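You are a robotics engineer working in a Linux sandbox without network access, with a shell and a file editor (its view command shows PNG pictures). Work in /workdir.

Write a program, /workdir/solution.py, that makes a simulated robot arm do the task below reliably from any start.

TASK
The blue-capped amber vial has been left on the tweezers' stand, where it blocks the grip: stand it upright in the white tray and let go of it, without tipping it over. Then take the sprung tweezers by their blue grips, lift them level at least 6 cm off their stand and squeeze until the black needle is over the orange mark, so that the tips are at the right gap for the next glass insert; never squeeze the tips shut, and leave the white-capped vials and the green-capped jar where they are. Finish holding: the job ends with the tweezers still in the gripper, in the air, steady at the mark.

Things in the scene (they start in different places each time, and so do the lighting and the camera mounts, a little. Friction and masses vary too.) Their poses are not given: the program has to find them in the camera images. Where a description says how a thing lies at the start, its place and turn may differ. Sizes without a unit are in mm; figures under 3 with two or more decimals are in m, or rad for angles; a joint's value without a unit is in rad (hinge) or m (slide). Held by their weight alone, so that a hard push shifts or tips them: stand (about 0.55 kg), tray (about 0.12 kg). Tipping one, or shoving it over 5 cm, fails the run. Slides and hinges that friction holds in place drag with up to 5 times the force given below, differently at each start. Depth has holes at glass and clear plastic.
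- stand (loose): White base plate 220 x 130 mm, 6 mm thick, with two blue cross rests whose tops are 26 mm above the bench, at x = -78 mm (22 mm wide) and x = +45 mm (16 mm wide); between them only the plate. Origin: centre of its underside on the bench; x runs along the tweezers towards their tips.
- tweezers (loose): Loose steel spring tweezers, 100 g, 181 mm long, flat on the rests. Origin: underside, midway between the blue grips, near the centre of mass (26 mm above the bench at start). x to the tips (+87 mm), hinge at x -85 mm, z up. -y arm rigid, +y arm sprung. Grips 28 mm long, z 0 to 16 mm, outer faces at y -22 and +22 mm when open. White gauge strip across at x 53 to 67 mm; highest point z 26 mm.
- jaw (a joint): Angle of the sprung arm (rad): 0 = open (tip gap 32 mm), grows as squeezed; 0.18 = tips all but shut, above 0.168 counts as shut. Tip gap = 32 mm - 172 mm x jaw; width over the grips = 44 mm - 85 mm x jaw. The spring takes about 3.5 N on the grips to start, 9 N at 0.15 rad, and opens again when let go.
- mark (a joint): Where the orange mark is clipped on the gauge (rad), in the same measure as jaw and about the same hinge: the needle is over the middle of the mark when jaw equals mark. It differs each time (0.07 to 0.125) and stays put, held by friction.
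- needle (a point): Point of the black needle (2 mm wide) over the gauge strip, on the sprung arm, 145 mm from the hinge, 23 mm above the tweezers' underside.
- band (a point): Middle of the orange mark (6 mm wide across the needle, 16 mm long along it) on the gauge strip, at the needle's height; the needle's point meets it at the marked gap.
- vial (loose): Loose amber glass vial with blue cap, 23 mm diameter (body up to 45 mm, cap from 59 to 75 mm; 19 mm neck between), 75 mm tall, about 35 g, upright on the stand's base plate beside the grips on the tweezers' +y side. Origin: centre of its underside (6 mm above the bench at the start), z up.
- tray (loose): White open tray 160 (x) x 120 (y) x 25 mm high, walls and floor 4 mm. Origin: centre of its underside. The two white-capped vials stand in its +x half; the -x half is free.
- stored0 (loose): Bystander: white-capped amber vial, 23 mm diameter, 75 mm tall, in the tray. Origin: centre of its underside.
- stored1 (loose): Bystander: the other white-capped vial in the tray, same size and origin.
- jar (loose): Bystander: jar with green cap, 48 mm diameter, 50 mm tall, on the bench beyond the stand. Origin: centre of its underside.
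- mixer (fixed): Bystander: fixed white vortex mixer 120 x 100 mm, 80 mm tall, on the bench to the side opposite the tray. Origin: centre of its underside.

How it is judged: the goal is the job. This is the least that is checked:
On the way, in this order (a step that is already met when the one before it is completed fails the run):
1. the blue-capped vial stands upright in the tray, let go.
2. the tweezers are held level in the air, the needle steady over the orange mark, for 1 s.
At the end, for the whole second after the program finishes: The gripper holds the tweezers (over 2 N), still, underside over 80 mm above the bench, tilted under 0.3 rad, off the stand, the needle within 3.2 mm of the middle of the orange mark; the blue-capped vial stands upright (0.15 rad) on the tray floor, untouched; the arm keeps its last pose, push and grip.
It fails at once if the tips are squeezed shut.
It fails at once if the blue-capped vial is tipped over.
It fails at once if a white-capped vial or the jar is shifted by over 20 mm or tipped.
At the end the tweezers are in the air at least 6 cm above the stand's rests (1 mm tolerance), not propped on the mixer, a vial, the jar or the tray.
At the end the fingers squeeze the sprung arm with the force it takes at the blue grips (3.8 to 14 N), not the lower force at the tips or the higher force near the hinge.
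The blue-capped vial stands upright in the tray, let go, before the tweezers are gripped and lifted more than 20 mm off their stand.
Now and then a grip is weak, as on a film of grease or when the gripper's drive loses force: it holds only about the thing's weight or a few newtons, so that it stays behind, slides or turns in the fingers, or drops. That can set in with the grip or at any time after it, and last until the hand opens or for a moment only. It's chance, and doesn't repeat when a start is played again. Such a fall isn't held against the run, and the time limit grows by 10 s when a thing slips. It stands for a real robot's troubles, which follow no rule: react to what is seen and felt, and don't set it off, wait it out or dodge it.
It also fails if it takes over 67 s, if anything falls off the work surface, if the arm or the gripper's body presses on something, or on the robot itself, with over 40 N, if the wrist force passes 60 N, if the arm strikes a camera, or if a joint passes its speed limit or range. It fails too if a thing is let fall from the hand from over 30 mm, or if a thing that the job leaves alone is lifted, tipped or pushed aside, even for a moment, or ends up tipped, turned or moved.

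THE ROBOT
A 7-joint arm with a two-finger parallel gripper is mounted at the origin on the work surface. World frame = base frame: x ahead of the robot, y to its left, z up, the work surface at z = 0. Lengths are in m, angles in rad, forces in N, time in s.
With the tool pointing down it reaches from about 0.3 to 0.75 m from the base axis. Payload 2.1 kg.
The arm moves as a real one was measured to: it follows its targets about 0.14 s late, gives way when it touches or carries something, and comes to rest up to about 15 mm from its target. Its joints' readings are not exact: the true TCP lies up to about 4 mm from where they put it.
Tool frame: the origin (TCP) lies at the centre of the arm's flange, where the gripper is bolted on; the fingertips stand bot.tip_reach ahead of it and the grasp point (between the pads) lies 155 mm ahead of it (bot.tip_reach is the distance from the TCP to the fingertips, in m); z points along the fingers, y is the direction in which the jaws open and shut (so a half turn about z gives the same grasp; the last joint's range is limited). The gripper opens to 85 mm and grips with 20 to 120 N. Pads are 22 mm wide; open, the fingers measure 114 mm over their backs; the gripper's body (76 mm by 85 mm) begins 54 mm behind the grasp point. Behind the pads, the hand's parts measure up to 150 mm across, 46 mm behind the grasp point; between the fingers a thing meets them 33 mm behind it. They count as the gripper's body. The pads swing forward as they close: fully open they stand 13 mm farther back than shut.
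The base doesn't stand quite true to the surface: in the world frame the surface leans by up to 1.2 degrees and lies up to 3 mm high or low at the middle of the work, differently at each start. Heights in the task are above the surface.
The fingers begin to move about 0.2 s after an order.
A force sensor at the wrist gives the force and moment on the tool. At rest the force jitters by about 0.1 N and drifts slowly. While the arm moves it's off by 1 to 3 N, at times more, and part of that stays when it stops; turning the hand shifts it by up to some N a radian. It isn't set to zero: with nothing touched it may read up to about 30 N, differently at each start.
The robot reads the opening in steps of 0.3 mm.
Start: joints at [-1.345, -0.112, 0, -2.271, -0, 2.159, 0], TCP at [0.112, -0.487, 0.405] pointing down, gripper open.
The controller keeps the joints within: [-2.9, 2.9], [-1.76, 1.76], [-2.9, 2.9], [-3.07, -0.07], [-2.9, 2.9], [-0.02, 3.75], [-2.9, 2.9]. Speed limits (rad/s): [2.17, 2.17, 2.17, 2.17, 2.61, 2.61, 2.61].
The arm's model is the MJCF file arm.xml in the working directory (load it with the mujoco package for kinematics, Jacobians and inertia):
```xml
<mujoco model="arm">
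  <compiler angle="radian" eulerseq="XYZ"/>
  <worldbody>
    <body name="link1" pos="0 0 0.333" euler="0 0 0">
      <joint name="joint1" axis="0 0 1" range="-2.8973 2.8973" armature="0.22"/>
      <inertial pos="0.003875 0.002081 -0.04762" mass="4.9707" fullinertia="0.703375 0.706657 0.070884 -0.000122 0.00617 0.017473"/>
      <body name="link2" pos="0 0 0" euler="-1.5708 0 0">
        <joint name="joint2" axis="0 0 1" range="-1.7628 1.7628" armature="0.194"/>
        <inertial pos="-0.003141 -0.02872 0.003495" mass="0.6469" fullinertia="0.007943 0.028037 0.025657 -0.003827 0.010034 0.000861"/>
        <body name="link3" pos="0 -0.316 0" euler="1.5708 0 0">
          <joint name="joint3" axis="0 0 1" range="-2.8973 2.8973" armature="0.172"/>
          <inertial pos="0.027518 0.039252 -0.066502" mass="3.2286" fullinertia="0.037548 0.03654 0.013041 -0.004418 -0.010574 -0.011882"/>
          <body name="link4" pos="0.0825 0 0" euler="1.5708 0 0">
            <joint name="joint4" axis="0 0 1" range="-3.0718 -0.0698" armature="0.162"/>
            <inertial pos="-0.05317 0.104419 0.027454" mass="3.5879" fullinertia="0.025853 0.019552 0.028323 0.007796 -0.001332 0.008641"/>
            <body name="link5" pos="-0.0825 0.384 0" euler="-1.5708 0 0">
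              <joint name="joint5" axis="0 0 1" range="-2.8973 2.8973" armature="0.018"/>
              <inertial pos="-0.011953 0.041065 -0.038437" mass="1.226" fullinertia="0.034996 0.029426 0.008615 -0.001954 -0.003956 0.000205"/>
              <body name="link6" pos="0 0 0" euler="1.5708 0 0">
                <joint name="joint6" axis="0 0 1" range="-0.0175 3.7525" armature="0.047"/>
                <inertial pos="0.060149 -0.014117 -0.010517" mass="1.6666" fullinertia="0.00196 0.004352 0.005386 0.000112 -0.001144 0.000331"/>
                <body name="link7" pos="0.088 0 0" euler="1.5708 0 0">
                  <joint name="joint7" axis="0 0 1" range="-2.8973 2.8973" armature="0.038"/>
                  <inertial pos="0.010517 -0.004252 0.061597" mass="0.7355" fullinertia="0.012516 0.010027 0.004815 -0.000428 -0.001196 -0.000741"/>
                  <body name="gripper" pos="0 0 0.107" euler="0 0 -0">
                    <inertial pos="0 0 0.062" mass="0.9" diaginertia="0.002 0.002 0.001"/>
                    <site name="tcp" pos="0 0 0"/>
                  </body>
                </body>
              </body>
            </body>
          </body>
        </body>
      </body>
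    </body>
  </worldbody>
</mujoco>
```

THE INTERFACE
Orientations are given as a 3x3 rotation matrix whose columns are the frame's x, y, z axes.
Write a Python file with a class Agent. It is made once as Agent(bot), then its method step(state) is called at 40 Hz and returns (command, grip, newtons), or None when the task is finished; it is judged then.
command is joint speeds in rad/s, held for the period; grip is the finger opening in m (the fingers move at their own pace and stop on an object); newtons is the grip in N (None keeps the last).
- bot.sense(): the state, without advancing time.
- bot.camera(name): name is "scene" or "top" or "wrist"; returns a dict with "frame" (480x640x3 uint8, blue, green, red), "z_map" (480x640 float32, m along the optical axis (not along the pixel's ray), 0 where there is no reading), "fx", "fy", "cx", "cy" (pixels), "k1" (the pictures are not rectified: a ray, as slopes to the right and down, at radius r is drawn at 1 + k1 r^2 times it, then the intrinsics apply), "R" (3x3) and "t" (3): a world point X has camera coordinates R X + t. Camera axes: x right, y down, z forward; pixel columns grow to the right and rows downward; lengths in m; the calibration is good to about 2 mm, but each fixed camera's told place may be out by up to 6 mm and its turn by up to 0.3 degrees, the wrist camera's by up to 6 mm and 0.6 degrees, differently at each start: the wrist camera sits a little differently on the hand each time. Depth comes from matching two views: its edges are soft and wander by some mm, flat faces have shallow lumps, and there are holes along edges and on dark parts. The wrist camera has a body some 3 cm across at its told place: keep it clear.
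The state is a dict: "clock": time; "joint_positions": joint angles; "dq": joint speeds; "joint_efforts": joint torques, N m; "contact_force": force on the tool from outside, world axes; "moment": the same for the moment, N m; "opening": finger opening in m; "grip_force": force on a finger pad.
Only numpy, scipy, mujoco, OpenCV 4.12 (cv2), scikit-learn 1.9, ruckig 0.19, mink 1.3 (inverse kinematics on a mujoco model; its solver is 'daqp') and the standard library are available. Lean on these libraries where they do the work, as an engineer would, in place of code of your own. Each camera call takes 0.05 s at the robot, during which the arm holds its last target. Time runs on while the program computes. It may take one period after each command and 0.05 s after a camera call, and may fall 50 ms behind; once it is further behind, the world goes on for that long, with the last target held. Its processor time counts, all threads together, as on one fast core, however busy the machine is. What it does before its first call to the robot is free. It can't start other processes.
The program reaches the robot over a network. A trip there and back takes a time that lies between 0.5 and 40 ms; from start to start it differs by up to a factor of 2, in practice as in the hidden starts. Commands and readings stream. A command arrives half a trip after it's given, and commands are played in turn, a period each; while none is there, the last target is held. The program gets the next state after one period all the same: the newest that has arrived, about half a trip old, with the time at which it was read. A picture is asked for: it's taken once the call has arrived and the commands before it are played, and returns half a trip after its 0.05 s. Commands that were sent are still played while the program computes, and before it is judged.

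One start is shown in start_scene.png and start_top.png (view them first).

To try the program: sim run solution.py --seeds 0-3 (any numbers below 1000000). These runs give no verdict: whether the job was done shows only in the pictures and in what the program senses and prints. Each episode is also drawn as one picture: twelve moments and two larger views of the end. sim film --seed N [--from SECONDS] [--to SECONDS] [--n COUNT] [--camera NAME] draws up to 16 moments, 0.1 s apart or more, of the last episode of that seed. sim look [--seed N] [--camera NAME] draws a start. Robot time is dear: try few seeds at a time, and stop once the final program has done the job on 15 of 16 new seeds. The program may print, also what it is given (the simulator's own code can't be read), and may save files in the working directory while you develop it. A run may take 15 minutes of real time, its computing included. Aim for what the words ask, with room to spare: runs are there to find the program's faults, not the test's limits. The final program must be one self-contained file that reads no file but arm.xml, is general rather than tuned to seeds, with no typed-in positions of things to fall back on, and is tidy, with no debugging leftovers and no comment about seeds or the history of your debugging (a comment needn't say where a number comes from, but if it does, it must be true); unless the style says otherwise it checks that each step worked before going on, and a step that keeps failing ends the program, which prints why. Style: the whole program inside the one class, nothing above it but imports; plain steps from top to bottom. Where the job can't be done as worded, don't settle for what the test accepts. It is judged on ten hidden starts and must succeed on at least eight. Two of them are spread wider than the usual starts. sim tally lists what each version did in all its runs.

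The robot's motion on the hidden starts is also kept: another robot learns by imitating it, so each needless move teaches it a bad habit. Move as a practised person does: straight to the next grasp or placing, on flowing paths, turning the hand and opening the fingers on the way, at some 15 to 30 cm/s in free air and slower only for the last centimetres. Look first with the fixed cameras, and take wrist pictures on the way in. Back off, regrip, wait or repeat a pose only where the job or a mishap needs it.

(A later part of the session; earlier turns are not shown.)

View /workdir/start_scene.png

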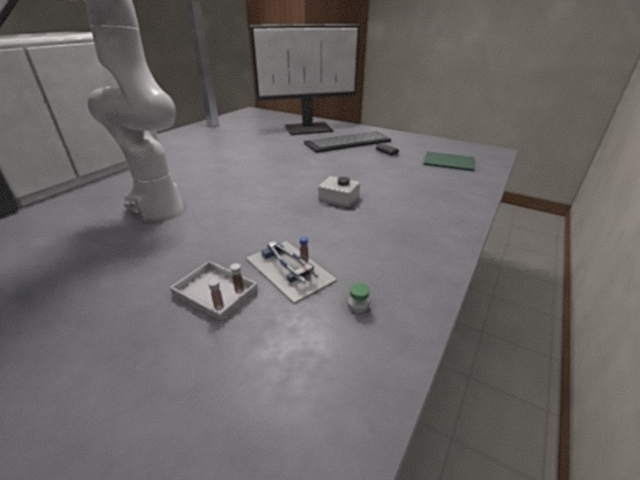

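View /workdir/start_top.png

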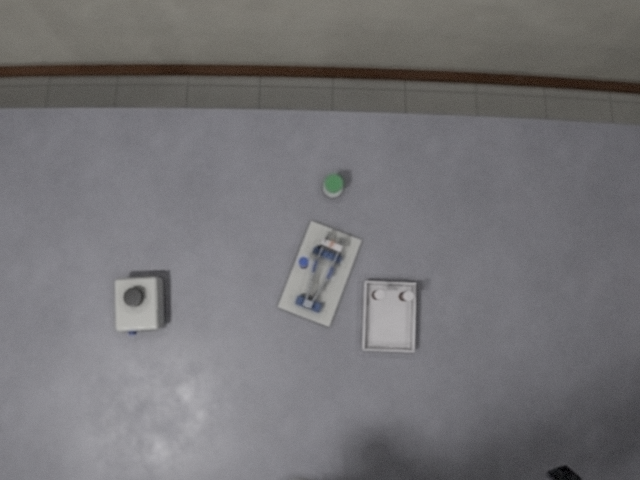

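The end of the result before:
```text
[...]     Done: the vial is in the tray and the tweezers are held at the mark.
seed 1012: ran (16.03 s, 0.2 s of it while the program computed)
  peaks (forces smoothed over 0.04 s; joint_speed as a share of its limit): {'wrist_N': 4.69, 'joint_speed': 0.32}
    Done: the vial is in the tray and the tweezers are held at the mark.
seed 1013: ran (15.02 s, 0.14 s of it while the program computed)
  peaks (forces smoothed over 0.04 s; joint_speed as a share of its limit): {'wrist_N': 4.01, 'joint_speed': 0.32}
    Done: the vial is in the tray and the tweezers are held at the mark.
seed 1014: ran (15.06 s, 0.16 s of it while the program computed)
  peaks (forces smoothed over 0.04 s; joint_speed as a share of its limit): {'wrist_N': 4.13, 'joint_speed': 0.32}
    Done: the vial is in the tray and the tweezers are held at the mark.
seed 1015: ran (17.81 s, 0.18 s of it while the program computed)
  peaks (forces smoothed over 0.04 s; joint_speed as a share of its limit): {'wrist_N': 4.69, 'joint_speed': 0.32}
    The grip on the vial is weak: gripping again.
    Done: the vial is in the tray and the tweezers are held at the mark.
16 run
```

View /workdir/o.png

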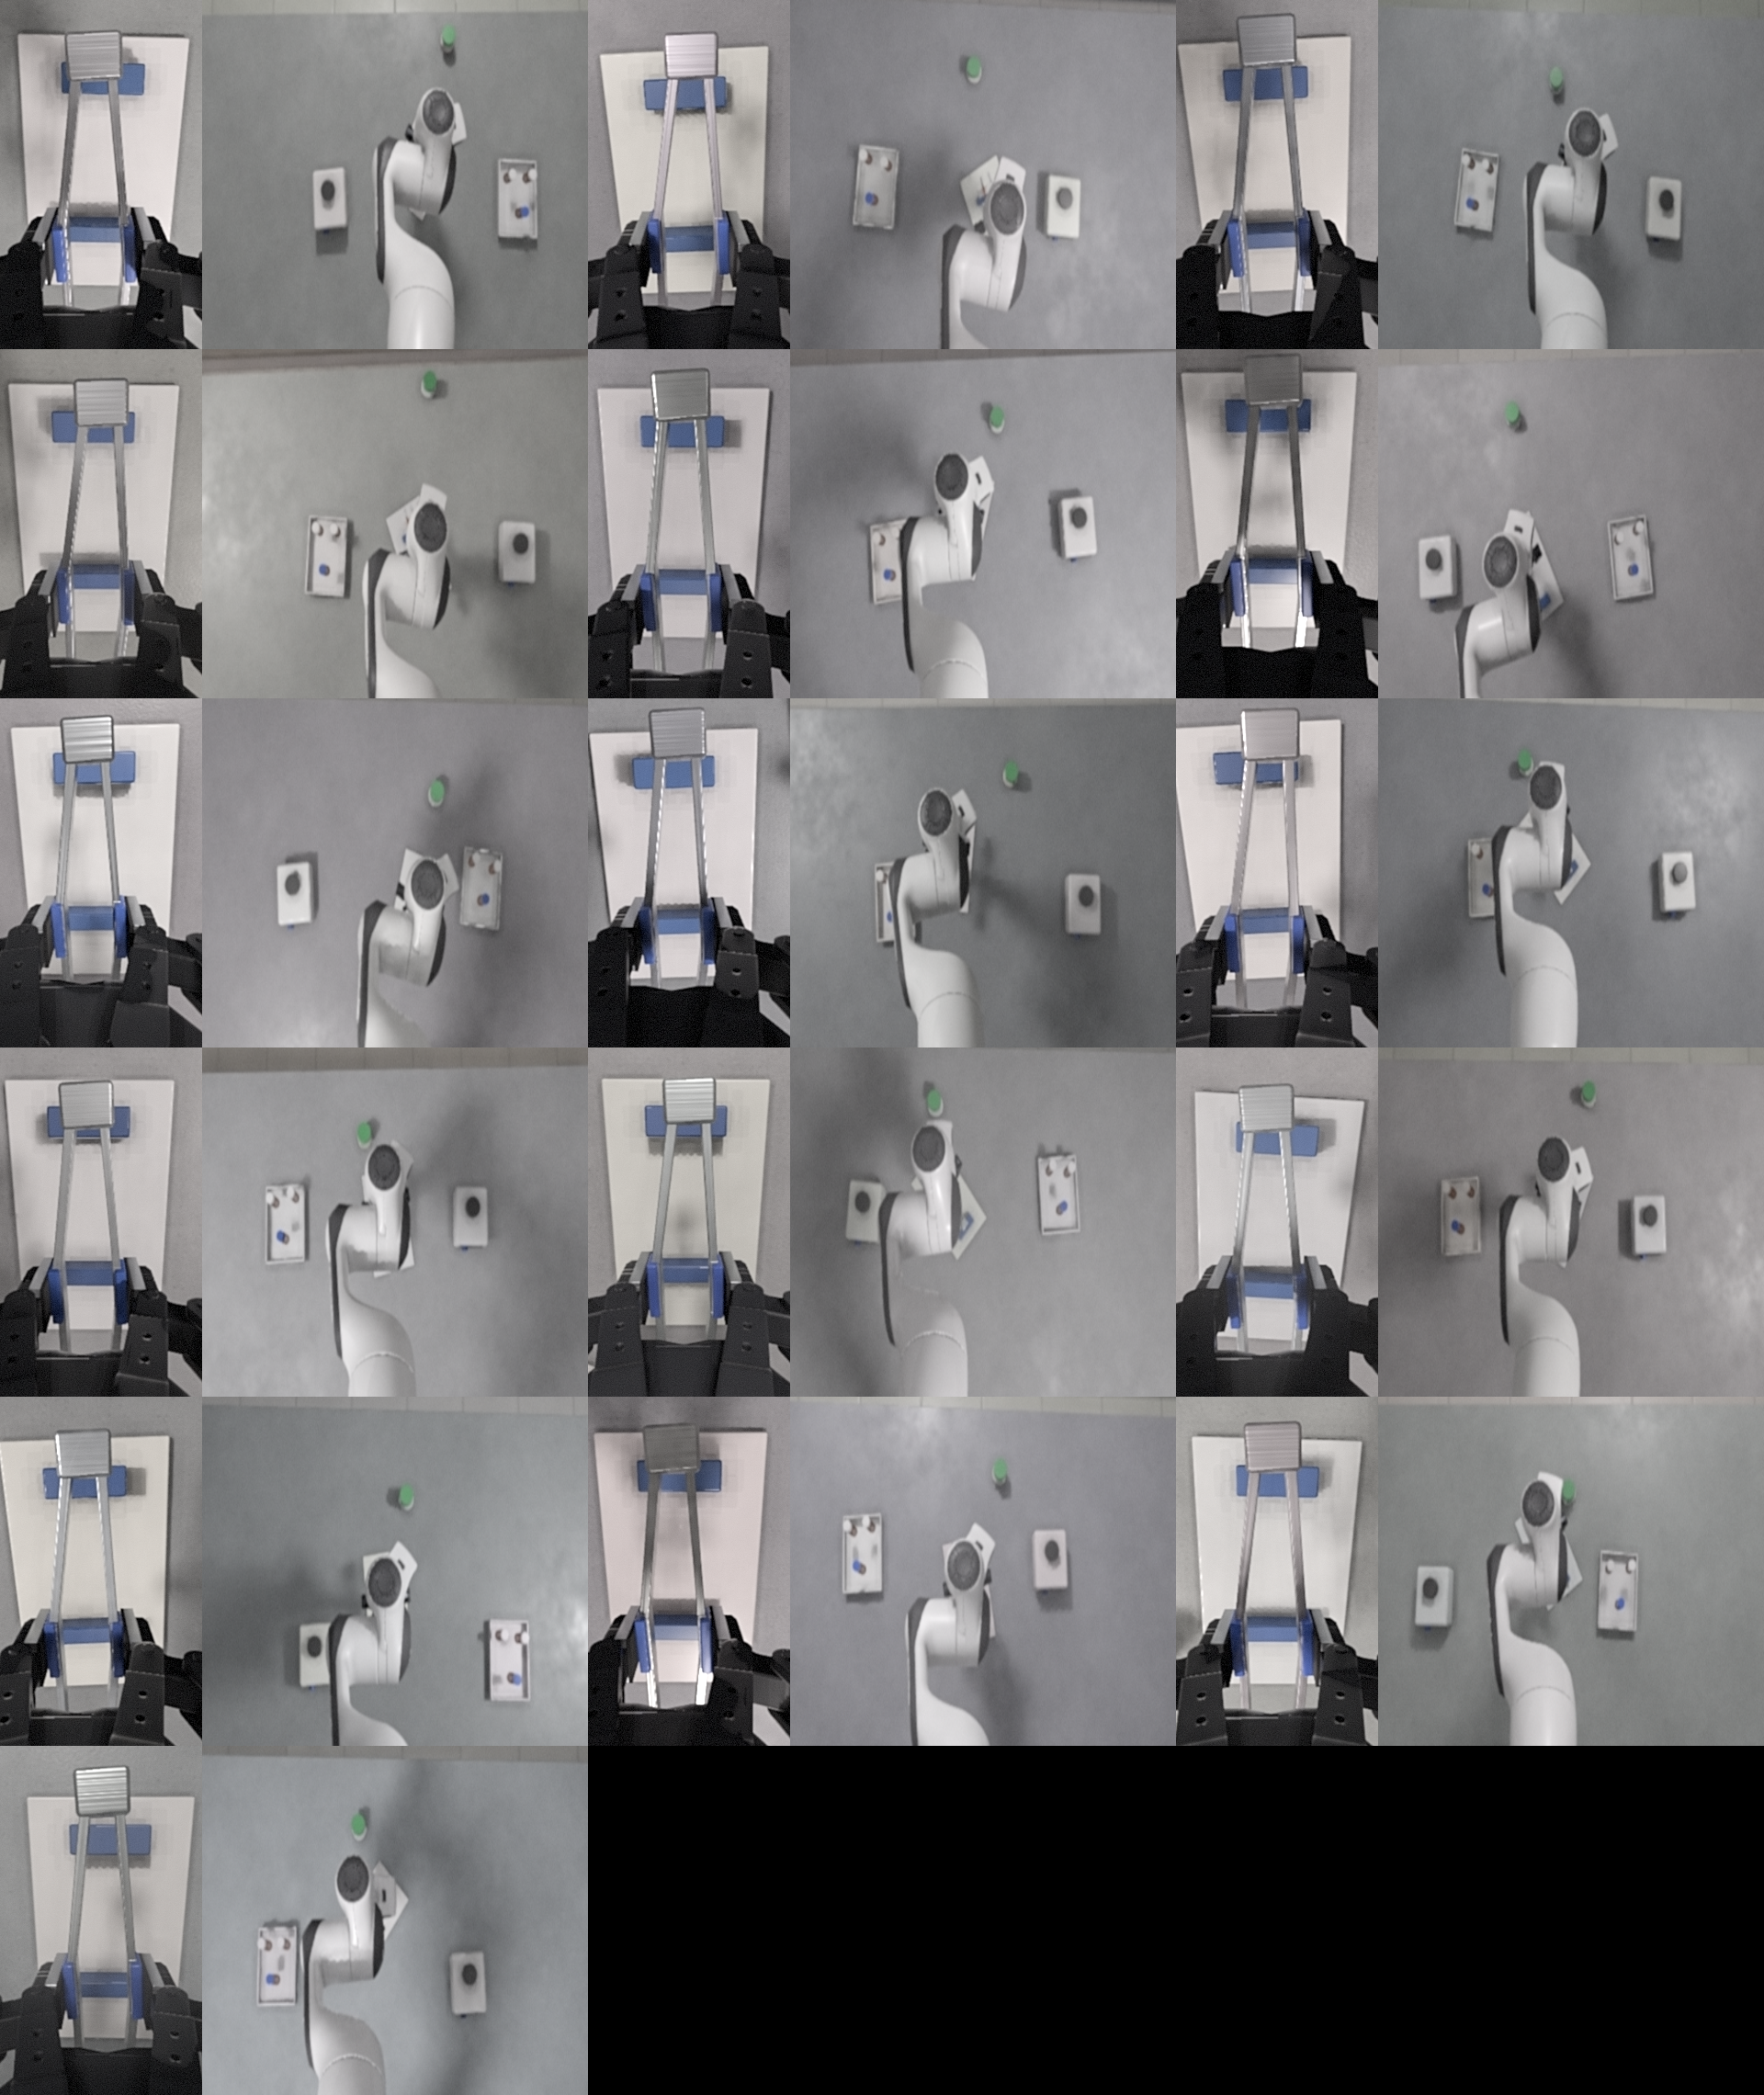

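```bash
cd /workdir && sim tally; python -c "import ast;t=ast.parse(open('solution.py').read());print([type(n).__name__ for n in t.body])"; grep -n -i -E "seed|debug|imwrite|open\(|TODO|print\(" solution.py; wc -l solution.py; ls
```

```bash
cd /workdir && cat solution.py | head -400
```

```bash
cd /workdir && tail -n +401 solution.py
```

```text
version 1, cap.py: 2 runs, on seeds 0-1; peak wrist force 0 N, highest fall 0 mm, largest shift of a thing to be left alone 0 mm
version 2, ex.py: 2 runs, on seeds 2-3; peak wrist force 2 N, highest fall 0 mm, largest shift of a thing to be left alone 0 mm
version 3, dev.py: 2 runs, on seeds 1-2; peak wrist force 7 N, highest fall 0 mm, largest shift of a thing to be left alone 0 mm
version 4, flip.py: 2 runs, on seeds 0,4; peak wrist force 4 N, highest fall 0 mm, largest shift of a thing to be left alone 0 mm
version 5, dev.py: 8 runs, on seeds 5-12; peak wrist force 5 N, highest fall 0 mm, largest shift of a thing to be left alone 0 mm
version 6, dev.py: 12 runs, on seeds 13-24; peak wrist force 5 N, highest fall 0 mm, largest shift of a thing to be left alone 0 mm
version 7, inj.py: 2 runs, on seeds 30,39; peak wrist force 5 N, highest fall 0 mm, largest shift of a thing to be left alone 0 mm
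version 8, inj.py: 5 runs, on seeds 31-34; peak wrist force 5 N, highest fall 62 mm, largest shift of a thing to be left alone 0 mm
version 9, inj.py: 7 runs, on seeds 35-37; peak wrist force 13 N, highest fall 49 mm, largest shift of a thing to be left alone 0 mm
version 10, inj.py: 4 runs, on seeds 38; peak wrist force 4 N, highest fall 35 mm, largest shift of a thing to be left alone 58 mm
version 11, inj.py: 2 runs, on seeds 40-41; peak wrist force 7 N, highest fall 41 mm, largest shift of a thing to be left alone 0 mm
version 12, solution.py as it stands: 16 runs, on seeds 1000-1015; peak wrist force 5 N, highest fall 0 mm, largest shift of a thing to be left alone 0 mm
['ImportFrom', 'ImportFrom', 'ImportFrom', 'Import', 'Import', 'Import', 'Import', 'Import', 'ImportFrom', 'ImportFrom', 'ClassDef']
103:            print("Done: the vial is in the tray and the tweezers are held at the mark.")
105:            print(f"Stopped: {why}.")
134:            print("The grip on the vial is weak: gripping again.")
223:                print(f"{part.__name__}: {why}.")
747 solution.py
a.py
arm.xml
b.py
c.py
cap.py
d
dev.py
e.py
ed.py
ex.py
final.txt
fl.py
flip.py
g.py
g2.py
g3.py
g4.py
g5.py
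id2.py
ident.py
inj.py
inj_base.py
k.py
lib.py
loc.py
marg.py
mk.sh
o.png
o2.png
off.py
pics
r1.txt
scan.py
show.py
solution.py
start_scene.png
start_top.png
tune.py
v.py
x.npy
```

```text
from collections import deque
from itertools import combinations, product
from types import SimpleNamespace

import cv2
import mink
import mujoco
import numpy as np
import ruckig
from scipy.spatial.transform import Rotation
from sklearn.cluster import DBSCAN


class Agent:
    """Stands the blue-capped vial in the tray, then holds the tweezers squeezed to the mark.

    The steps are generators that yield one command a period. A pose is (x, y, z, yaw, pitch,
    roll) of the hand frame: origin between the pads, y along the jaws' travel, z up the fingers.
    """

    # The arm and the hand.
    PERIOD = 0.025
    ARM_LAG = 0.18
    TRIM_GAIN = np.array([2.5, 2.5, 0.0, 2.5, 2.5, 2.5])
    TRIM_LIMIT = np.repeat([0.012, 0.04], 3)
    GRASP_REACH = 0.155
    TOOL_TO_HAND = np.diag([1.0, -1.0, -1.0])
    UP = np.array([0.0, 0.0, 1.0, 0.0, 0.0, 0.0])
    TRAVEL_SPEED = 0.28
    LEANING_SPEED = 0.18
    GRIP_FORCE = 25.0
    SAFE_HEIGHT = 0.16
    TRIES = 5

    # The vial.
    VIAL_HEIGHT = 0.075
    VIAL_WIDTH = 0.023
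    VIAL_OPENING = 0.05
    VIAL_CLOSING = 0.012
    CAP_ABOVE_GRASP = 0.01

    # The tweezers.
    NEEDLE_RADIUS = 0.145
    NEEDLE_OFF_AXIS = 0.019
    TWEEZERS_OPENING = 0.066
    GRASP_UP_GRIPS = 0.006
    LIGHT_JAW = 0.055  # short of any mark, yet squeezed enough to lift them
    HOLD_HEIGHT = 0.112  # of their underside, above the bench

    # Room for the fingers, linkage, body, wrist and camera: x from, x to, half width, z from, z to (mm).
    HAND_SHAPE = [(-15, 15, 42, -20, 30), (-24, 24, 70, 25, 70), (-42, 42, 46, 50, 160),
                  (-60, 60, 60, 155, 330), (-97, -40, 30, 100, 160)]

    # Shapes seen from above, as boxes drawn in turn: x from, x to, y from, y to, top (mm).
    CELL = 4
    TRAY_SHAPE = [(-92, 92, -72, 72, 0), (-82, 82, -62, 62, 20), (-74, 74, -54, 54, 4)]
    STAND_SHAPE = [(-110, 110, -65, 65, 6), (-89, -67, -30, 30, 26), (37, 53, -30, 30, 26),
                   (-78, -40, -14, 14, 30), (-40, 85, -23, 23, 32), (-55, 37, -11, 11, 6),
                   (67, 85, -14, 14, 6), (-94, -78, -10, 10, 42), (53, 67, -22, 22, 47)]

    class Mishap(Exception):
        """A step did not work; the message says why."""

    def __init__(self, bot):
        self.bot = bot
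        model = mujoco.MjModel.from_xml_path("arm.xml")
        self.target = mink.Configuration(model)
        self.measured = mink.Configuration(model)
        self.tool_task = mink.FrameTask("tcp", "site", 1.0, 0.5)
        self.elbow_task = mink.PostureTask(model, cost=[0, 0, 0.1, 0, 0, 0, 0])
        self.elbow_task.set_target(np.zeros(7))
        self.limits = [mink.ConfigurationLimit(model, min_distance_from_limits=0.05),
                       mink.VelocityLimit(model, {f"joint{i}": 1.7 for i in range(1, 8)})]
        self.state = self.goal = None
        self.strokes = []
        self.history = deque(maxlen=16)
        self.trim = np.zeros(6)
        self.opening = 0.085

        self.rays = {}
        self.hand_in_camera = None
        self.mount_error = np.zeros(3)
        self.bench = self.obstacles = self.cap = self.spot = None
        self.tweezers = self.on_rests = self.mark = None
        self.put_back = None  # where what is held is set down after a mishap

        self.steps = self.job()

    def step(self, state):
        self.state = state
        return next(self.steps, None)

    # ---- The job ----

    def job(self):
        self.target.update(self.state["joint_positions"])
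        self.goal = self.hand_pose()
        try:
            self.survey()
            self.calibrate_wrist_camera()
            yield from self.retry(self.put_vial_in_tray)
            yield from self.retry(self.hold_tweezers_at_mark)
            print("Done: the vial is in the tray and the tweezers are held at the mark.")
        except self.Mishap as why:
            print(f"Stopped: {why}.")

    def put_vial_in_tray(self, attempt):
        if attempt:
            self.cap = self.search_for_vial()
            if self.cap[2] < self.on_bench(self.cap, 0.06)[2]:
                yield from self.stand_fallen_vial_in_tray()
                self.cap = self.find_cap(self.look("wrist"), self.spot + [0, 0, self.VIAL_HEIGHT])
            if np.linalg.norm(self.cap[:2] - self.spot[:2]) < 0.025:
                return

        # Come in over the vial and correct the aim with a wrist picture.
        self.opening = self.VIAL_OPENING
        grasp = np.r_[self.cap, self.tweezers[3], 0, 0] - self.CAP_ABOVE_GRASP * self.UP
        yield from self.approach(grasp, 0.085)
        cap = self.find_cap(self.look("wrist"), self.cap)
        if not attempt:
            self.shift_survey(cap - self.cap)
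        grasp[:3] = cap - [0, 0, self.CAP_ABOVE_GRASP]
        yield from self.close_in(grasp)

        # Grip it by the cap and lift it clear of what is in the way; regrip if the grip is weak.
        rise = self.clearance(cap, self.spot) - (cap[2] - self.VIAL_HEIGHT)
        for _ in range(self.TRIES):
            yield from self.set_fingers(self.VIAL_CLOSING)
            self.check_vial_held()
            self.put_back = grasp
            if (yield from self.lift(grasp + rise * self.UP, 0.25 * rise, self.vial_is_firm)):
                break
            print("The grip on the vial is weak: gripping again.")
            self.check_vial_held()
            yield from self.set_down(grasp)
            self.start_stroke(grasp, 0.05)
            yield from self.set_fingers(0.035)
        else:
            raise self.Mishap("the grip on the vial stays weak")

        # Carry it over, once it is seen to have come along.
        carry = self.start_stroke(np.r_[self.spot[:2], self.goal[2:]], self.TRAVEL_SPEED)
        yield from self.wait(0.1, self.check_vial_held)
        if self.cap_in_hand(self.look("wrist"))[2] < self.CAP_ABOVE_GRASP - 0.01:
            raise self.Mishap("the vial slides in the fingers")
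        self.put_back = None
        yield from self.follow(carry, 0.035, self.check_vial_held)

        # Stand it on the tray's floor and let go.
        view = self.look("wrist")
        cap = self.cap_in_hand(view)
        top = self.height_near(view, self.spot, 50) + self.VIAL_HEIGHT
        yield from self.set_down(np.r_[self.spot[:2], top - cap[2], grasp[3:]])
        self.cap = np.r_[self.hand_pose()[:2] + cap[:2], top]
        yield from self.set_fingers(self.TWEEZERS_OPENING, enough=0.035)

        # Rise, and see that it stands.
        yield from self.move(self.goal + 0.075 * self.UP, 0.2, leave=0.025)
        self.find_cap(self.look("wrist"), self.cap)

    def hold_tweezers_at_mark(self, attempt):
        # Come in over the tweezers. The gauge is read now, as the hand hides it from close by.
        self.opening = self.TWEEZERS_OPENING
        grasp = np.r_[self.tweezers[:4], 0, 0] + self.GRASP_UP_GRIPS * self.UP
        yield from self.approach(grasp, 0.115 + 0.025 * attempt)
        view = self.look("wrist")
        self.tweezers, mark_at = self.find_tweezers(view)
        if self.mark is None:
            self.mark = self.read_gauge(view, mark_at)
            self.on_rests = self.tweezers

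        # Fallen tweezers may lie low and tilted: keep the fingertips off what they lie on.
        up = self.axes(self.tweezers)[:, 2]
        floor = self.height_near(view, self.on_bench(self.tweezers, 0), 70)
        lowest = floor + 0.02 + 0.025 * np.linalg.norm(up[:2])
        above_underside = max(self.GRASP_UP_GRIPS, (lowest - self.tweezers[2]) / up[2])
        grasp = self.backed(self.tweezers, above_underside)
        yield from self.close_in(grasp)

        # Take them by the grips with a light squeeze, and lift them level.
        yield from self.set_fingers(self.grip_width(self.LIGHT_JAW))
        self.put_back = self.on_rests + above_underside * self.UP
        lifted = np.r_[self.on_bench(grasp, self.HOLD_HEIGHT + above_underside), grasp[3], 0, 0]
        if not (yield from self.lift(lifted, 0.01, self.spring_is_felt)):
            raise self.Mishap("the grip on the tweezers is weak or lost")

        # Squeeze to the mark, and see that they stay level and at that gap.
        yield from self.set_fingers(self.grip_width(self.mark))
        for _ in range(2):
            yield from self.wait(0.6, self.check_gap_held)
            tilt, sink, shift = self.held_tweezers(self.look("wrist"), above_underside)
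            if tilt > 0.18 or sink > 0.01 or abs(shift) > 0.008:
                raise self.Mishap("the tweezers have slipped in the fingers")

    def grip_width(self, jaw):
        return 0.044 - 0.085 * jaw

    def vial_is_firm(self):
        return self.state["grip_force"] > 0.5 * self.GRIP_FORCE

    def check_vial_held(self):
        if abs(self.state["opening"] - self.VIAL_WIDTH) > 0.005:
            raise self.Mishap("the vial is not between the fingers")

    def spring_is_felt(self):
        return self.state["grip_force"] > 4 and abs(self.state["opening"] - self.opening) < 0.0008

    def check_gap_held(self):
        if not self.spring_is_felt():
            raise self.Mishap("the fingers do not hold the marked gap")

    def holds_something(self):
        return self.state["grip_force"] > 0.1 or self.state["opening"] > self.opening + 0.002

    # ---- After a mishap ----

    def retry(self, part):
        for attempt in range(self.TRIES):
            try:
                return (yield from part(attempt))
            except self.Mishap as why:
                print(f"{part.__name__}: {why}.")
                yield from self.back_off()
        raise self.Mishap(f"{part.__name__} failed {self.TRIES} times")

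    def back_off(self):
        """After a mishap: put back what is still held, open the fingers and rise clear."""
        yield from self.halt()
        if self.put_back is not None and self.holds_something() and self.goal[2] > self.put_back[2]:
            yield from self.set_down(self.put_back)
        self.put_back = None
        yield from self.set_fingers(self.TWEEZERS_OPENING, enough=0.05)
        clear = max(self.on_bench(self.goal, self.SAFE_HEIGHT)[2], self.goal[2])
        yield from self.move(self.at_level(self.goal, clear), 0.2, leave=0.005)

    def stand_fallen_vial_in_tray(self):
        # Look at it from where the fingers do not hide it.
        self.opening = self.VIAL_OPENING
        yaw = self.tweezers[3]
        over = self.cap[:2] + 0.03 * np.array([np.cos(yaw), np.sin(yaw)])
        high = self.on_bench(over, self.SAFE_HEIGHT)[2]
        yield from self.move(np.r_[over, high, yaw, 0, 0], self.TRAVEL_SPEED)
        pick, place = self.plan_standing_up(*self.find_lying_vial(self.look("wrist"), self.cap), high)

        # Grip its body with the hand leaning towards the cap.
        yield from self.move(self.at_level(self.backed(pick, 0.05), high), self.LEANING_SPEED, leave=0.02)
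        yield from self.close_in(pick)
        yield from self.set_fingers(self.VIAL_CLOSING)
        self.check_vial_held()
        self.put_back = pick
        if not (yield from self.lift(self.at_level(pick, high), 0.04, self.vial_is_firm)):
            raise self.Mishap("the grip on the fallen vial is weak")
        self.put_back = None

        # Swing it upright on the way to the tray, stand it there and draw the hand back.
        yield from self.move(self.at_level(place, high), self.LEANING_SPEED, leave=0.01,
                             check=self.check_vial_held)
        yield from self.set_down(place)
        yield from self.set_fingers(self.VIAL_OPENING, enough=0.04)
        yield from self.move(self.backed(self.goal, 0.06), 0.15, leave=0.01)
        yield from self.move(self.at_level(self.goal, high), 0.2, leave=0.03)
        yield from self.move(np.r_[place[:2], high, yaw, 0, 0], self.LEANING_SPEED)

    def plan_standing_up(self, middle, to_cap, slope, high):
        """Hand poses to take a lying vial and, pitched the other way, to stand it in the tray."""
        for from_foot, lean, side in product((0.038, 0.027), (0.8, 0.6), (1, -1)):
            yaw = np.arctan2(side * to_cap[1], side * to_cap[0])
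            on_axis = middle + (from_foot - self.VIAL_HEIGHT / 2) * np.r_[to_cap, slope]
            pad_corner = 0.0185 * np.cos(lean) + 0.011 * np.sin(lean)
            above_axis = pad_corner + 0.003 - self.VIAL_WIDTH / 2 - slope * from_foot
            pick = np.r_[on_axis, yaw, side * lean, 0] + above_axis * self.UP
            way_in = [self.goal, self.at_level(pick, high), pick]
            if abs(yaw) > 2.7 or not (self.hand_fits(pick) and self.arm_follows(way_in)):
                continue
            for heading in sorted(np.arange(-2.5, 2.6, 0.5), key=lambda angle: abs(angle - yaw)):
                offset = np.r_[-side * above_axis * np.array([np.cos(heading), np.sin(heading)]), from_foot]
                place = np.r_[self.spot + offset, heading, side * (lean + slope - np.pi / 2), 0]
                way_on = [self.at_level(pose, high) for pose in (pick, place)]
                way_on += [place, way_on[1], np.r_[way_on[1][:3], self.goal[3:]]]
                if self.hand_fits(place) and self.arm_follows(way_in + way_on):
                    return pick, place
        raise self.Mishap("the fallen vial lies where the hand cannot take it")

    def hand_fits(self, pose):
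        x, y, z = (1000 * (self.obstacles - pose[:3]) @ self.axes(pose)).T
        return not any(np.any((x > x0) & (x < x1) & (abs(y) < half) & (z > z0) & (z < z1))
                       for x0, x1, half, z0, z1 in self.HAND_SHAPE)

    def arm_follows(self, poses):
        """Whether the arm can go through some poses without stretching its wrist straight."""
        trial = mink.Configuration(self.target.model, self.target.q)
        for start, end in zip(poses, poses[1:]):
            for pose in np.linspace(start, end, 2 + int(self.stroke_length(end - start) / 0.02)):
                self.track(trial, pose, 0.018 / self.LEANING_SPEED)
                if np.linalg.norm(self.tool_task.compute_error(trial)) > 0.01 or trial.q[5] > 2.9:
                    return False
        return True

    # ---- Moving ----

    def approach(self, grasp, height):
        """Travel to a height above a grasp and round the corner into the descent."""
        yield from self.move(grasp + height * self.UP, self.TRAVEL_SPEED, leave=0.03)
        self.start_stroke(grasp, 0.15, accel=0.35)
        yield from self.wait(0.375)

    def close_in(self, grasp):
        """Bend the descent towards the corrected grasp and finish it, unless the hand bumps."""
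        force = self.state["contact_force"][2]
        if self.stroke_length(grasp - self.goal) > 0.03:
            yield from self.halt()
            yield from self.move(self.backed(grasp, 0.05), 0.15, leave=0.003)
        self.start_stroke(grasp, 0.08, accel=0.35)
        while sum(stroke.left * stroke.length for stroke in self.strokes) > 0.0005:
            yield self.command()
            if self.state["contact_force"][2] - force > 12:
                raise self.Mishap("the hand bumped into something")

    def lift(self, goal, leave, is_firm):
        """Lift what is held. A weak grip brakes the hand; False if it is still weak at rest."""
        stroke = self.start_stroke(goal, 0.18)
        pace = 1.0
        while stroke.left * stroke.length > leave or pace < 1:
            pace = min(max(pace, 0) + 0.2, 1) if is_firm() else pace - 0.17
            if pace < -0.7:
                self.stop()
                return False
            yield self.command(max(pace, 0))
        return True

    def set_down(self, place):
        """Lower the hand to a pose, creeping at the end until what it holds is felt to land."""
        if np.linalg.norm(self.goal[:2] - place[:2]) > 0.002:
            yield from self.move(self.at_level(place, self.goal[2]), 0.15, leave=0.003)
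        near = self.at_level(place, min(self.goal[2], place[2] + 0.009))
        lowering, creeping = self.start_stroke(near, 0.15, accel=0.5), None
        forces = deque([self.state["contact_force"][2]] * 20, maxlen=20)
        heights = deque([np.inf], maxlen=3)
        while self.strokes:
            if not creeping and lowering.left * lowering.length < 0.003:
                creeping = self.start_stroke(place - 0.012 * self.UP, 0.025)
            yield self.command()
            forces.append(self.state["contact_force"][2])
            heights.append(self.hand_pose()[2])
            push, stalled = forces[-1] - np.median(forces), heights[0] - heights[-1] < 0.0006
            if push > 10 or (creeping and stalled and push > 3) or not self.holds_something():
                self.stop()
                self.goal[2] = heights[-1] - 0.002

    def set_fingers(self, opening, enough=np.inf):
        """Order a finger opening and wait until the fingers rest or have opened far enough."""
        self.opening = opening
        yield from self.wait(0.3)
        recent = deque(maxlen=4)
        for _ in range(50):
            recent.append(self.state["opening"])
            if recent[-1] > enough or (len(recent) == 4 and np.ptp(recent) < 0.0004):
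                return
            yield self.command()

    def move(self, goal, speed, accel=0.8, leave=0.0, check=None):
        yield from self.follow(self.start_stroke(goal, speed, accel), leave, check)

    def follow(self, stroke, leave, check):
        """Run a stroke; return with a distance still left, so that the next one blends in."""
        while stroke.left * stroke.length > leave:
            yield from self.wait(self.PERIOD, check)

    def wait(self, seconds, check=None):
        for _ in range(round(seconds / self.PERIOD)):
            yield self.command()
            if check:
                check()

    def halt(self):
        for pace in np.linspace(1, 0, 8) if self.strokes else ():
            yield self.command(pace)
        self.stop()

    def stop(self):
        self.goal, self.strokes = self.reference(), []

    def start_stroke(self, goal, speed, accel=0.8):
        """Add a straight, jerk-limited stroke from the last goal; running strokes add up."""
        shift = goal - self.goal
        length = self.stroke_length(shift)
        wish = ruckig.InputParameter(1)
        wish.current_position, wish.target_position = [0.0], [length]
        wish.max_velocity, wish.max_acceleration, wish.max_jerk = [speed], [accel], [7 * accel]
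        profile = ruckig.Trajectory(1)
        ruckig.Ruckig(1).calculate(wish, profile)
        self.goal = goal.copy()
        self.strokes.append(SimpleNamespace(shift=shift, length=length, profile=profile,
                                            time=0.0, left=1.0))
        return self.strokes[-1]

    def stroke_length(self, shift):
        """A turn of one radian takes as long as 25 cm of travel."""
        return max(np.linalg.norm(shift[:3]), 0.25 * np.linalg.norm(shift[3:]), 1e-6)
```

```text

    def reference(self):
        return self.goal - sum(stroke.left * stroke.shift for stroke in self.strokes)

    def trim_friction(self):
        """Joint friction leaves the hand off its path: slowly trim the axes that are near rest."""
        times, poses = map(np.array, zip(*self.history))
        travel = np.ptp(poses, axis=0)
        if travel.any():
            due = [np.interp(self.state["clock"] - self.ARM_LAG, times, axis) for axis in poses.T]
            gain = self.TRIM_GAIN / (1 + (2.5 * travel / self.TRIM_LIMIT) ** 2)
            self.trim += gain * self.PERIOD * (due - self.hand_pose())
            self.trim = np.clip(self.trim, -self.TRIM_LIMIT, self.TRIM_LIMIT)

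    def command(self, pace=1.0):
        """Advance the strokes by one period and return the command that follows them."""
        for stroke in self.strokes:
            stroke.time += pace * self.PERIOD
            done = stroke.time >= stroke.profile.duration
            stroke.left = 0 if done else 1 - stroke.profile.at_time(stroke.time)[0][0] / stroke.length
        self.strokes = [stroke for stroke in self.strokes if stroke.left > 0]
        self.history.append((self.state["clock"], self.reference()))
        self.trim_friction()
        speeds = self.track(self.target, self.reference() + self.trim, self.PERIOD)
        if np.linalg.norm(self.tool_task.compute_error(self.target)[:3]) > 0.025:
            raise self.Mishap("the arm cannot follow its path")
        return speeds, self.opening, self.GRIP_FORCE

    def track(self, arm, pose, period):
        """Step an arm model towards a hand pose for a period; return the joint speeds."""
        tool = self.axes(pose) @ self.TOOL_TO_HAND
        self.tool_task.set_target(mink.SE3.from_rotation_and_translation(
            mink.SO3.from_matrix(tool), self.backed(pose, self.GRASP_REACH)[:3]))
        speeds = mink.solve_ik(arm, [self.tool_task, self.elbow_task], period, "daqp", 1e-6,
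                               limits=self.limits)
        arm.integrate_inplace(speeds, period)
        return speeds

    def hand_pose(self):
        self.measured.update(self.state["joint_positions"])
        tcp = self.measured.get_transform_frame_to_world("tcp", "site")
        tool = tcp.rotation().as_matrix()
        angles = Rotation.from_matrix(tool @ self.TOOL_TO_HAND).as_euler("ZYX")
        return np.r_[tcp.translation() + self.GRASP_REACH * tool[:, 2], angles]

    def axes(self, pose):
        return Rotation.from_euler("ZYX", pose[3:]).as_matrix()

    def backed(self, pose, distance):
        """A pose moved along its own z axis."""
        return np.r_[pose[:3] + distance * self.axes(pose)[:, 2], pose[3:]]

    def at_level(self, pose, z):
        return np.r_[pose[:2], z, pose[3:]]

    # ---- Seeing the bench ----

    def survey(self):
        """Find the bench, the vial, the tweezers and a free spot in the tray from the top camera."""
        view = self.look("top")
        x, y, z = np.moveaxis(view.points, 2, 0)
        reachable = (x > 0.25) & (x < 0.85) & (abs(y) < 0.6) & (abs(z) < 0.13)
        points = view.points[reachable].astype(float)

        sample = points[::20]
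        basis = np.c_[sample[:, :2], np.ones(len(sample))]
        self.bench = np.array([0, 0, np.median(sample[:, 2])])
        for band in (0.015, 0.008, 0.004):
            flat = abs(sample[:, 2] - basis @ self.bench) < band
            self.bench = np.linalg.lstsq(basis[flat], sample[flat, 2], rcond=None)[0]
        height = points[:, 2] - points[:, :2] @ self.bench[:2] - self.bench[2]

        # The vials' caps are tall and narrow; the bluest is the one to move.
        tall = np.c_[points[:, :2], height, view.blueness[reachable]][height > 0.053]
        caps = [np.median(group, axis=0) for group in self.clusters(tall, 0.012, 20)
                if np.ptp(group[:, :2], axis=0).max() < 0.06 and np.median(group[:, 2]) > 0.064]
        caps.sort(key=lambda cap: cap[3])
        if len(caps) < 2 or caps[-1][3] < caps[0][3] + 0.08:
            raise self.Mishap("the blue-capped and the white-capped vials are not all in sight")
        self.cap = self.on_bench(caps.pop(), 0.006 + self.VIAL_HEIGHT)
        not_vial = np.linalg.norm(points[:, :2] - self.cap[:2], axis=1) > 0.02
        self.obstacles = points[not_vial & (height > 0.014)]
        relief = np.c_[points[:, :2], height][not_vial]

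        origin, yaw = self.match("the tweezers' stand", self.STAND_SHAPE, relief, self.cap)
        self.tweezers = np.r_[self.on_bench(origin, 0.026), yaw, 0, 0]

        # The tray is under the white caps; its other half is free.
        stored = np.mean(caps, axis=0)[:2]
        centre, yaw = self.match("the tray", self.TRAY_SHAPE, relief, stored)
        along = np.array([np.cos(yaw), np.sin(yaw)])
        self.spot = self.on_bench(centre - 0.032 * along * np.sign((stored - centre) @ along), 0.004)

    def match(self, name, shape, relief, near):
        """The place (near a given one) and yaw at which a shape best fits the measured heights."""
        half, search = round(np.hypot(*shape[0][1:4:2]) / self.CELL), round(80 / self.CELL)
        edges = (np.arange(-half - search, half + search + 2) - 0.5) * self.CELL
        places = 1000 * (relief[:, :2] - near[:2])
        heights = np.clip(1000 * relief[:, 2], 0, max(box[4] for box in shape))
        inside = abs(places).max(1) < edges[-1]
        total = np.histogram2d(*places[inside].T, [edges, edges], weights=heights[inside])[0]
        count = np.histogram2d(*places[inside].T, [edges, edges])[0]
        image = (total / np.maximum(count, 1)).astype(np.float32)

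        x, y = np.mgrid[-half:half + 1, -half:half + 1] * self.CELL
        fits = []
        for yaw in np.arange(-np.pi, np.pi, 0.1):
            u, v = x * np.cos(yaw) + y * np.sin(yaw), y * np.cos(yaw) - x * np.sin(yaw)
            template, mask = np.zeros((2, *x.shape), np.float32)
            for x0, x1, y0, y1, top in shape:
                inside = (u >= x0) & (u <= x1) & (v >= y0) & (v <= y1)
                template[inside], mask[inside] = top, 1
            scores = cv2.matchTemplate(image, cv2.blur(template, (3, 3)), cv2.TM_CCOEFF_NORMED, mask=mask)
            _, score, _, (column, row) = cv2.minMaxLoc(scores)
            fits.append((score, row, column, yaw))
        score, row, column, yaw = max(fits)
        if score < 0.35:
            raise self.Mishap(f"{name} is not in sight")
        return near[:2] + (np.array([row, column]) - search) * self.CELL / 1000, yaw

    def shift_survey(self, shift):
        """Move all that the top camera found by its error, as seen from the wrist."""
        self.bench[2] += shift[2] - self.bench[:2] @ shift[:2]
        for points in (self.cap, self.tweezers[:3], self.spot, self.obstacles):
            points += shift

    def on_bench(self, point, height):
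        return np.r_[point[:2], self.bench @ np.r_[point[:2], 1] + height]

    def clearance(self, start, end):
        """The level at which the vial's underside passes safely from one place to another."""
        path = (end - start)[:2]
        offsets = self.obstacles[:, :2] - start[:2]
        share = np.clip(offsets @ path / (path @ path), 0, 1)
        in_way = np.linalg.norm(offsets - share[:, None] * path, axis=1) < 0.035
        return np.max(self.obstacles[in_way, 2], initial=end[2] + 0.021) + 0.028

    def calibrate_wrist_camera(self):
        """Measure how far the camera sits from its told place, by where it sees the open pads."""
        view = self.look("wrist")
        hand = self.hand_pose()
        axes = self.axes(hand)
        self.hand_in_camera = view.shot["R"] @ axes, view.shot["R"] @ (hand[:3] - view.eye)
        points = (view.points[view.shot["z_map"] < 0.2] - hand[:3]) @ axes
        pads = points[(abs(points[:, 2] - 0.014) < 0.011) & (abs(points[:, 0]) < 0.025)]
        if len(pads) < 300:
            raise self.Mishap("the wrist camera does not see the fingers")
        front = self.commonest(pads[:, 0])
        inner = pads[pads[:, 0] > front + 0.006, 1]
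        middle = (self.commonest(inner[inner > 0]) + self.commonest(inner[inner < 0])) / 2
        heel = points[(abs(abs(points[:, 1] - middle) - 0.046) < 0.002) & (points[:, 2] > 0.02)
                      & (abs(points[:, 0] - front - 0.005) < 0.003) & (points[:, 2] < 0.042)]
        self.mount_error = np.array([front + 0.011, middle, self.commonest(heel[:, 2]) - 0.032])

    # ---- Seeing the vial ----

    def find_cap(self, view, expected):
        """The middle of the blue cap's top face, taken by its height since glare can whiten it."""
        offset = view.points - expected.astype(np.float32)
        near = (np.hypot(offset[..., 0], offset[..., 1]) < 0.04) & (abs(offset[..., 2]) < 0.025)
        points, blue = view.points[near], view.points[near & view.blue]
        if len(blue) < 60:
            raise self.Mishap("the blue cap is not where it should be")
        points = points[np.linalg.norm(points - np.median(blue, axis=0), axis=1) < 0.027]
        top = points[abs(points[:, 2] - self.commonest(points[:, 2])) < 0.0015]
        return np.r_[np.percentile(top[:, :2], [5, 95], axis=0).mean(0), np.median(top[:, 2])]

    def cap_in_hand(self, view):
        """Where the held vial's cap is, from the grasp point along the world's axes."""
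        return self.find_cap(view, view.hand_at) - view.hand_at

    def search_for_vial(self):
        """The top of the cap of a vial that was left behind or has fallen."""
        reach = np.linalg.norm(self.tweezers[:3] - self.spot) + 0.08
        for camera in ("wrist", "top", "scene"):
            view = self.look(camera)
            points = view.points[view.blue]
            points = points[np.linalg.norm(points - self.spot, axis=1) < reach]
            on_stand = abs((points - self.tweezers[:3]) @ self.axes(self.tweezers)) < [0.11, 0.055, 0.032]
            points = points[~on_stand.all(1)]
            caps = self.clusters(points[::1 + len(points) // 2000], 0.006, 25)
            if caps:
                return np.r_[np.median(caps[0][:, :2], axis=0), np.percentile(caps[0][:, 2], 90)]
        raise self.Mishap("the vial is nowhere in sight")

    def find_lying_vial(self, view, near):
        """A lying vial's middle, way to its cap and slope, by its outline: glass has no depth."""
        blue = view.points[view.blue]
        blue = blue[np.linalg.norm(blue - near, axis=1) < 0.03]
        if len(blue) < 60:
            raise self.Mishap("the fallen vial's cap is not in sight")
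        cap = self.top_face(blue, self.UP[:3])
        level = np.percentile(blue[:, 2], 90) - self.VIAL_WIDTH / 2
        rays = self.rays["wrist"][view.orange | view.blue] @ view.shot["R"]
        seen = (view.eye + rays * (level - view.eye[2]) / rays[:, 2:] - cap)[:, :2]
        outline = max((seen[(abs(seen @ [np.cos(a), np.sin(a)] + 0.03) < 0.045)
                            & (abs(seen @ [-np.sin(a), np.cos(a)]) < 0.017)]
                       for a in np.arange(0, 2 * np.pi, 0.1)), key=len)
        middle = outline.mean(0)
        if np.linalg.norm(middle) < 0.02:
            raise self.Mishap("the fallen vial's body is not in sight")
        axis = np.linalg.eigh(np.cov(outline.T))[1][:, 1]
        floor = self.height_near(view, self.on_bench(cap[:2] + 1.5 * middle, 0), 30)
        slope = max(level - floor - self.VIAL_WIDTH / 2, 0) / 0.067
        return np.r_[cap[:2] + middle, level - 0.03 * slope], -axis * np.sign(axis @ middle), slope

    # ---- Seeing the tweezers ----

    def find_tweezers(self, view):
        """The tweezers' pose, from their mark, grips and hinge block, and the mark's middle."""
        orange = view.points[view.orange]
        expected = self.tweezers[:3] + self.axes(self.tweezers) @ [0.06, 0, 0.022]
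        marks = self.clusters(orange[np.linalg.norm(orange - expected, axis=1) < 0.12], 0.002, 40)
        if not marks:
            raise self.Mishap("the orange mark is not in sight")
        mark = min((np.median(group, axis=0) for group in marks),
                   key=lambda place: np.linalg.norm(place - expected))

        # The grips are the two blue patches at the right distances from the mark and each other.
        blue = view.points[view.blue]
        blue = blue[abs(np.linalg.norm(blue - mark, axis=1) - 0.064) < 0.018]
        patches = self.clusters(blue[::1 + len(blue) // 1000], 0.003, 25)

        def misfit(pair):
            a, b = (np.median(patch, axis=0) for patch in pair)
            return np.abs(np.linalg.norm([a - b, a - mark, b - mark], axis=1) - [0.039, 0.064, 0.064]).max()

        grips = min(combinations(patches, 2), key=misfit, default=None)
        if grips is None or misfit(grips) > 0.009:
            raise self.Mishap("the blue grips are not in sight")

        # Above the underside, the hinge block is 14 mm high, the grips 16 mm and the mark 22.5 mm.
        points = view.points[::2, ::2].reshape(-1, 3)
        points = points[abs(np.linalg.norm(points - mark, axis=1) - 0.147) < 0.006]
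        up = self.UP[:3]
        for _ in range(3):
            one, other = (self.top_face(grip, up) for grip in grips)
            middle = (one + other) / 2
            guess = middle + 1.43 * (middle - mark + 0.0065 * up)
            block = points[np.linalg.norm(points - guess, axis=1) < 0.03]
            if len(block) < 25:
                raise self.Mishap("the tweezers' hinge is not in sight")
            hinge = self.top_face(block, up)
            yaw = np.arctan2(*(middle - hinge)[1::-1])
            pitch = np.arcsin(((hinge - mark)[2] + 0.0085 * up[2]) / 0.146)
            across = (one - other) @ self.axes(np.r_[middle, yaw, pitch, 0])
            roll = np.arctan(across[2] / across[1])
            pose = np.r_[middle, yaw, pitch, roll if abs(roll) > 0.08 else 0]
            along, _, up = self.axes(pose).T
        pose[:3] += ((mark - middle) @ along - 0.06) * along - 0.016 * up
        return pose, mark

    def read_gauge(self, view, mark_at):
        """The mark's angle, from its distance to the needle of the open tweezers."""
        across = np.arange(-0.006, 0.025, 0.0002)
        blue, _, red = self.profile(view, mark_at, np.linspace(-0.004, 0.004, 17), across, 0).T
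        redness = red - blue
        redness = np.clip(redness - (redness.max() + np.median(redness)) / 2, 0, None)
        mark = np.average(across, weights=redness)

        light = self.profile(view, mark_at, np.linspace(0, 0.005, 11), across, 0.0025).mean(1)
        darkness = np.minimum(np.roll(light, 9), np.roll(light, -9)) - light
        sideways = (mark_at - self.tweezers[:3]) @ self.axes(self.tweezers)[:, 1] + across
        darkness[abs(sideways - self.NEEDLE_OFF_AXIS) > 0.0025] = 0
        if darkness.max() < 10:
            raise self.Mishap("the needle is not in sight")
        near = abs(across - across[darkness.argmax()]) < 0.001
        needle = np.average(across[near], weights=np.clip(darkness[near], 0, None))
        angle = (needle - mark) / self.NEEDLE_RADIUS
        if not 0.06 < angle < 0.135:
            raise self.Mishap(f"the mark reads {angle:.3f} rad, which is off the gauge")
        return angle

    def held_tweezers(self, view, above_underside):
        """How far the held tweezers have tilted, sunk and slid lengthwise in the fingers."""
        points = (view.points[::2, ::2].reshape(-1, 3) - view.hand_at) @ view.hand_axes
        x, y, z = points[(abs(points[:, 1]) < 0.025) & (abs(points[:, 2]) < 0.04)].T
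        arms, block = abs(x + 0.035) < 0.01, x < -0.074
        if arms.sum() < 20 or block.sum() < 50:
            raise self.Mishap("the tweezers are not seen in the hand")
        between = np.mean(np.percentile(y[arms], [5, 95]))
        left, right = (np.percentile(z[arms & side], 70) - 0.012 for side in (y >= between, y <= between))
        underside, block_top = (left + right) / 2, np.median(z[block])
        pitch, roll = (block_top - 0.014 - underside) / 0.051, (left - right) / 0.022
        rear = np.percentile(x[block & (abs(z - block_top) < 0.003)], 2)
        return np.hypot(pitch, roll), 0.035 * pitch - underside - above_underside, rear + 0.094

    # ---- Pictures and points ----

    def look(self, camera):
        """A picture with the world point of each pixel (NaN without depth) and colour masks."""
        shot = self.bot.camera(camera)
        if camera not in self.rays:
            columns, rows = np.meshgrid(np.arange(640), np.arange(480))
            drawn = np.dstack([(columns - shot["cx"]) / shot["fx"], (rows - shot["cy"]) / shot["fy"]])
            slopes = drawn
            for _ in range(4):
                slopes = drawn / (1 + shot["k1"] * (slopes ** 2).sum(2, keepdims=True))
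            self.rays[camera] = np.dstack([slopes, np.ones((480, 640))]).astype(np.float32)
        view = SimpleNamespace(shot=shot, eye=-shot["R"].T @ shot["t"])
        if camera == "wrist" and self.hand_in_camera:
            view.hand_axes = shot["R"].T @ self.hand_in_camera[0]
            view.hand_at = view.eye + shot["R"].T @ self.hand_in_camera[1]
            view.eye = view.eye - view.hand_axes @ self.mount_error
        depth = np.where(shot["z_map"] > 0, shot["z_map"], np.float32("nan"))
        view.points = cv2.transform(self.rays[camera] * depth[..., None], np.c_[shot["R"].T, view.eye])
        blue, green, red = cv2.split(shot["frame"].astype(np.float32) + 15)
        view.blueness = blue / red
        view.blue = (view.blueness > 1.27) & (blue > 1.12 * green)
        view.orange = (view.blueness < 0.81) & (red > 1.12 * green)
        return view

    def profile(self, view, origin, along, across, up):
        """The colours across the tweezers on a level patch near a point, averaged along them."""
        patch = np.stack(np.meshgrid(along, across, [up], indexing="ij"), -1)[:, :, 0]
        shot = view.shot
        seen = (origin + patch @ self.axes(self.tweezers).T - view.eye) @ shot["R"].T
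        slopes = seen[..., :2] / seen[..., 2:]
        slopes *= 1 + shot["k1"] * (slopes ** 2).sum(2, keepdims=True)
        pixels = (slopes * [shot["fx"], shot["fy"]] + [shot["cx"], shot["cy"]]).astype(np.float32)
        return cv2.remap(shot["frame"], pixels, None, cv2.INTER_CUBIC).mean(0)

    def clusters(self, points, gap, least):
        """The groups of points that a gap sets apart, largest first."""
        if len(points) < least:
            return []
        labels = DBSCAN(gap, min_samples=4).fit_predict(points[:, :3])
        groups = [points[labels == label] for label in range(labels.max() + 1)]
        return sorted((group for group in groups if len(group) >= least), key=len, reverse=True)

    def height_near(self, view, place, percentile):
        """The level of the surface seen round a place."""
        points = view.points[::2, ::2].reshape(-1, 3)
        near = np.hypot(*(points[:, :2] - place[:2]).T) < 0.03
        heights = points[near & (abs(points[:, 2] - place[2]) < 0.02), 2]
        return np.percentile(heights, percentile) if len(heights) > 20 else place[2]

    def top_face(self, points, up):
        level = points @ up
        return np.median(points[level > np.percentile(level, 90) - 0.004], axis=0)

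    def commonest(self, values):
        """The middle of the most crowded millimetre among some lengths."""
        values = np.sort(values)
        ends = np.searchsorted(values, values + 0.001)
        start = np.argmax(ends - np.arange(len(values)))
        return values[start:ends[start]].mean()
```

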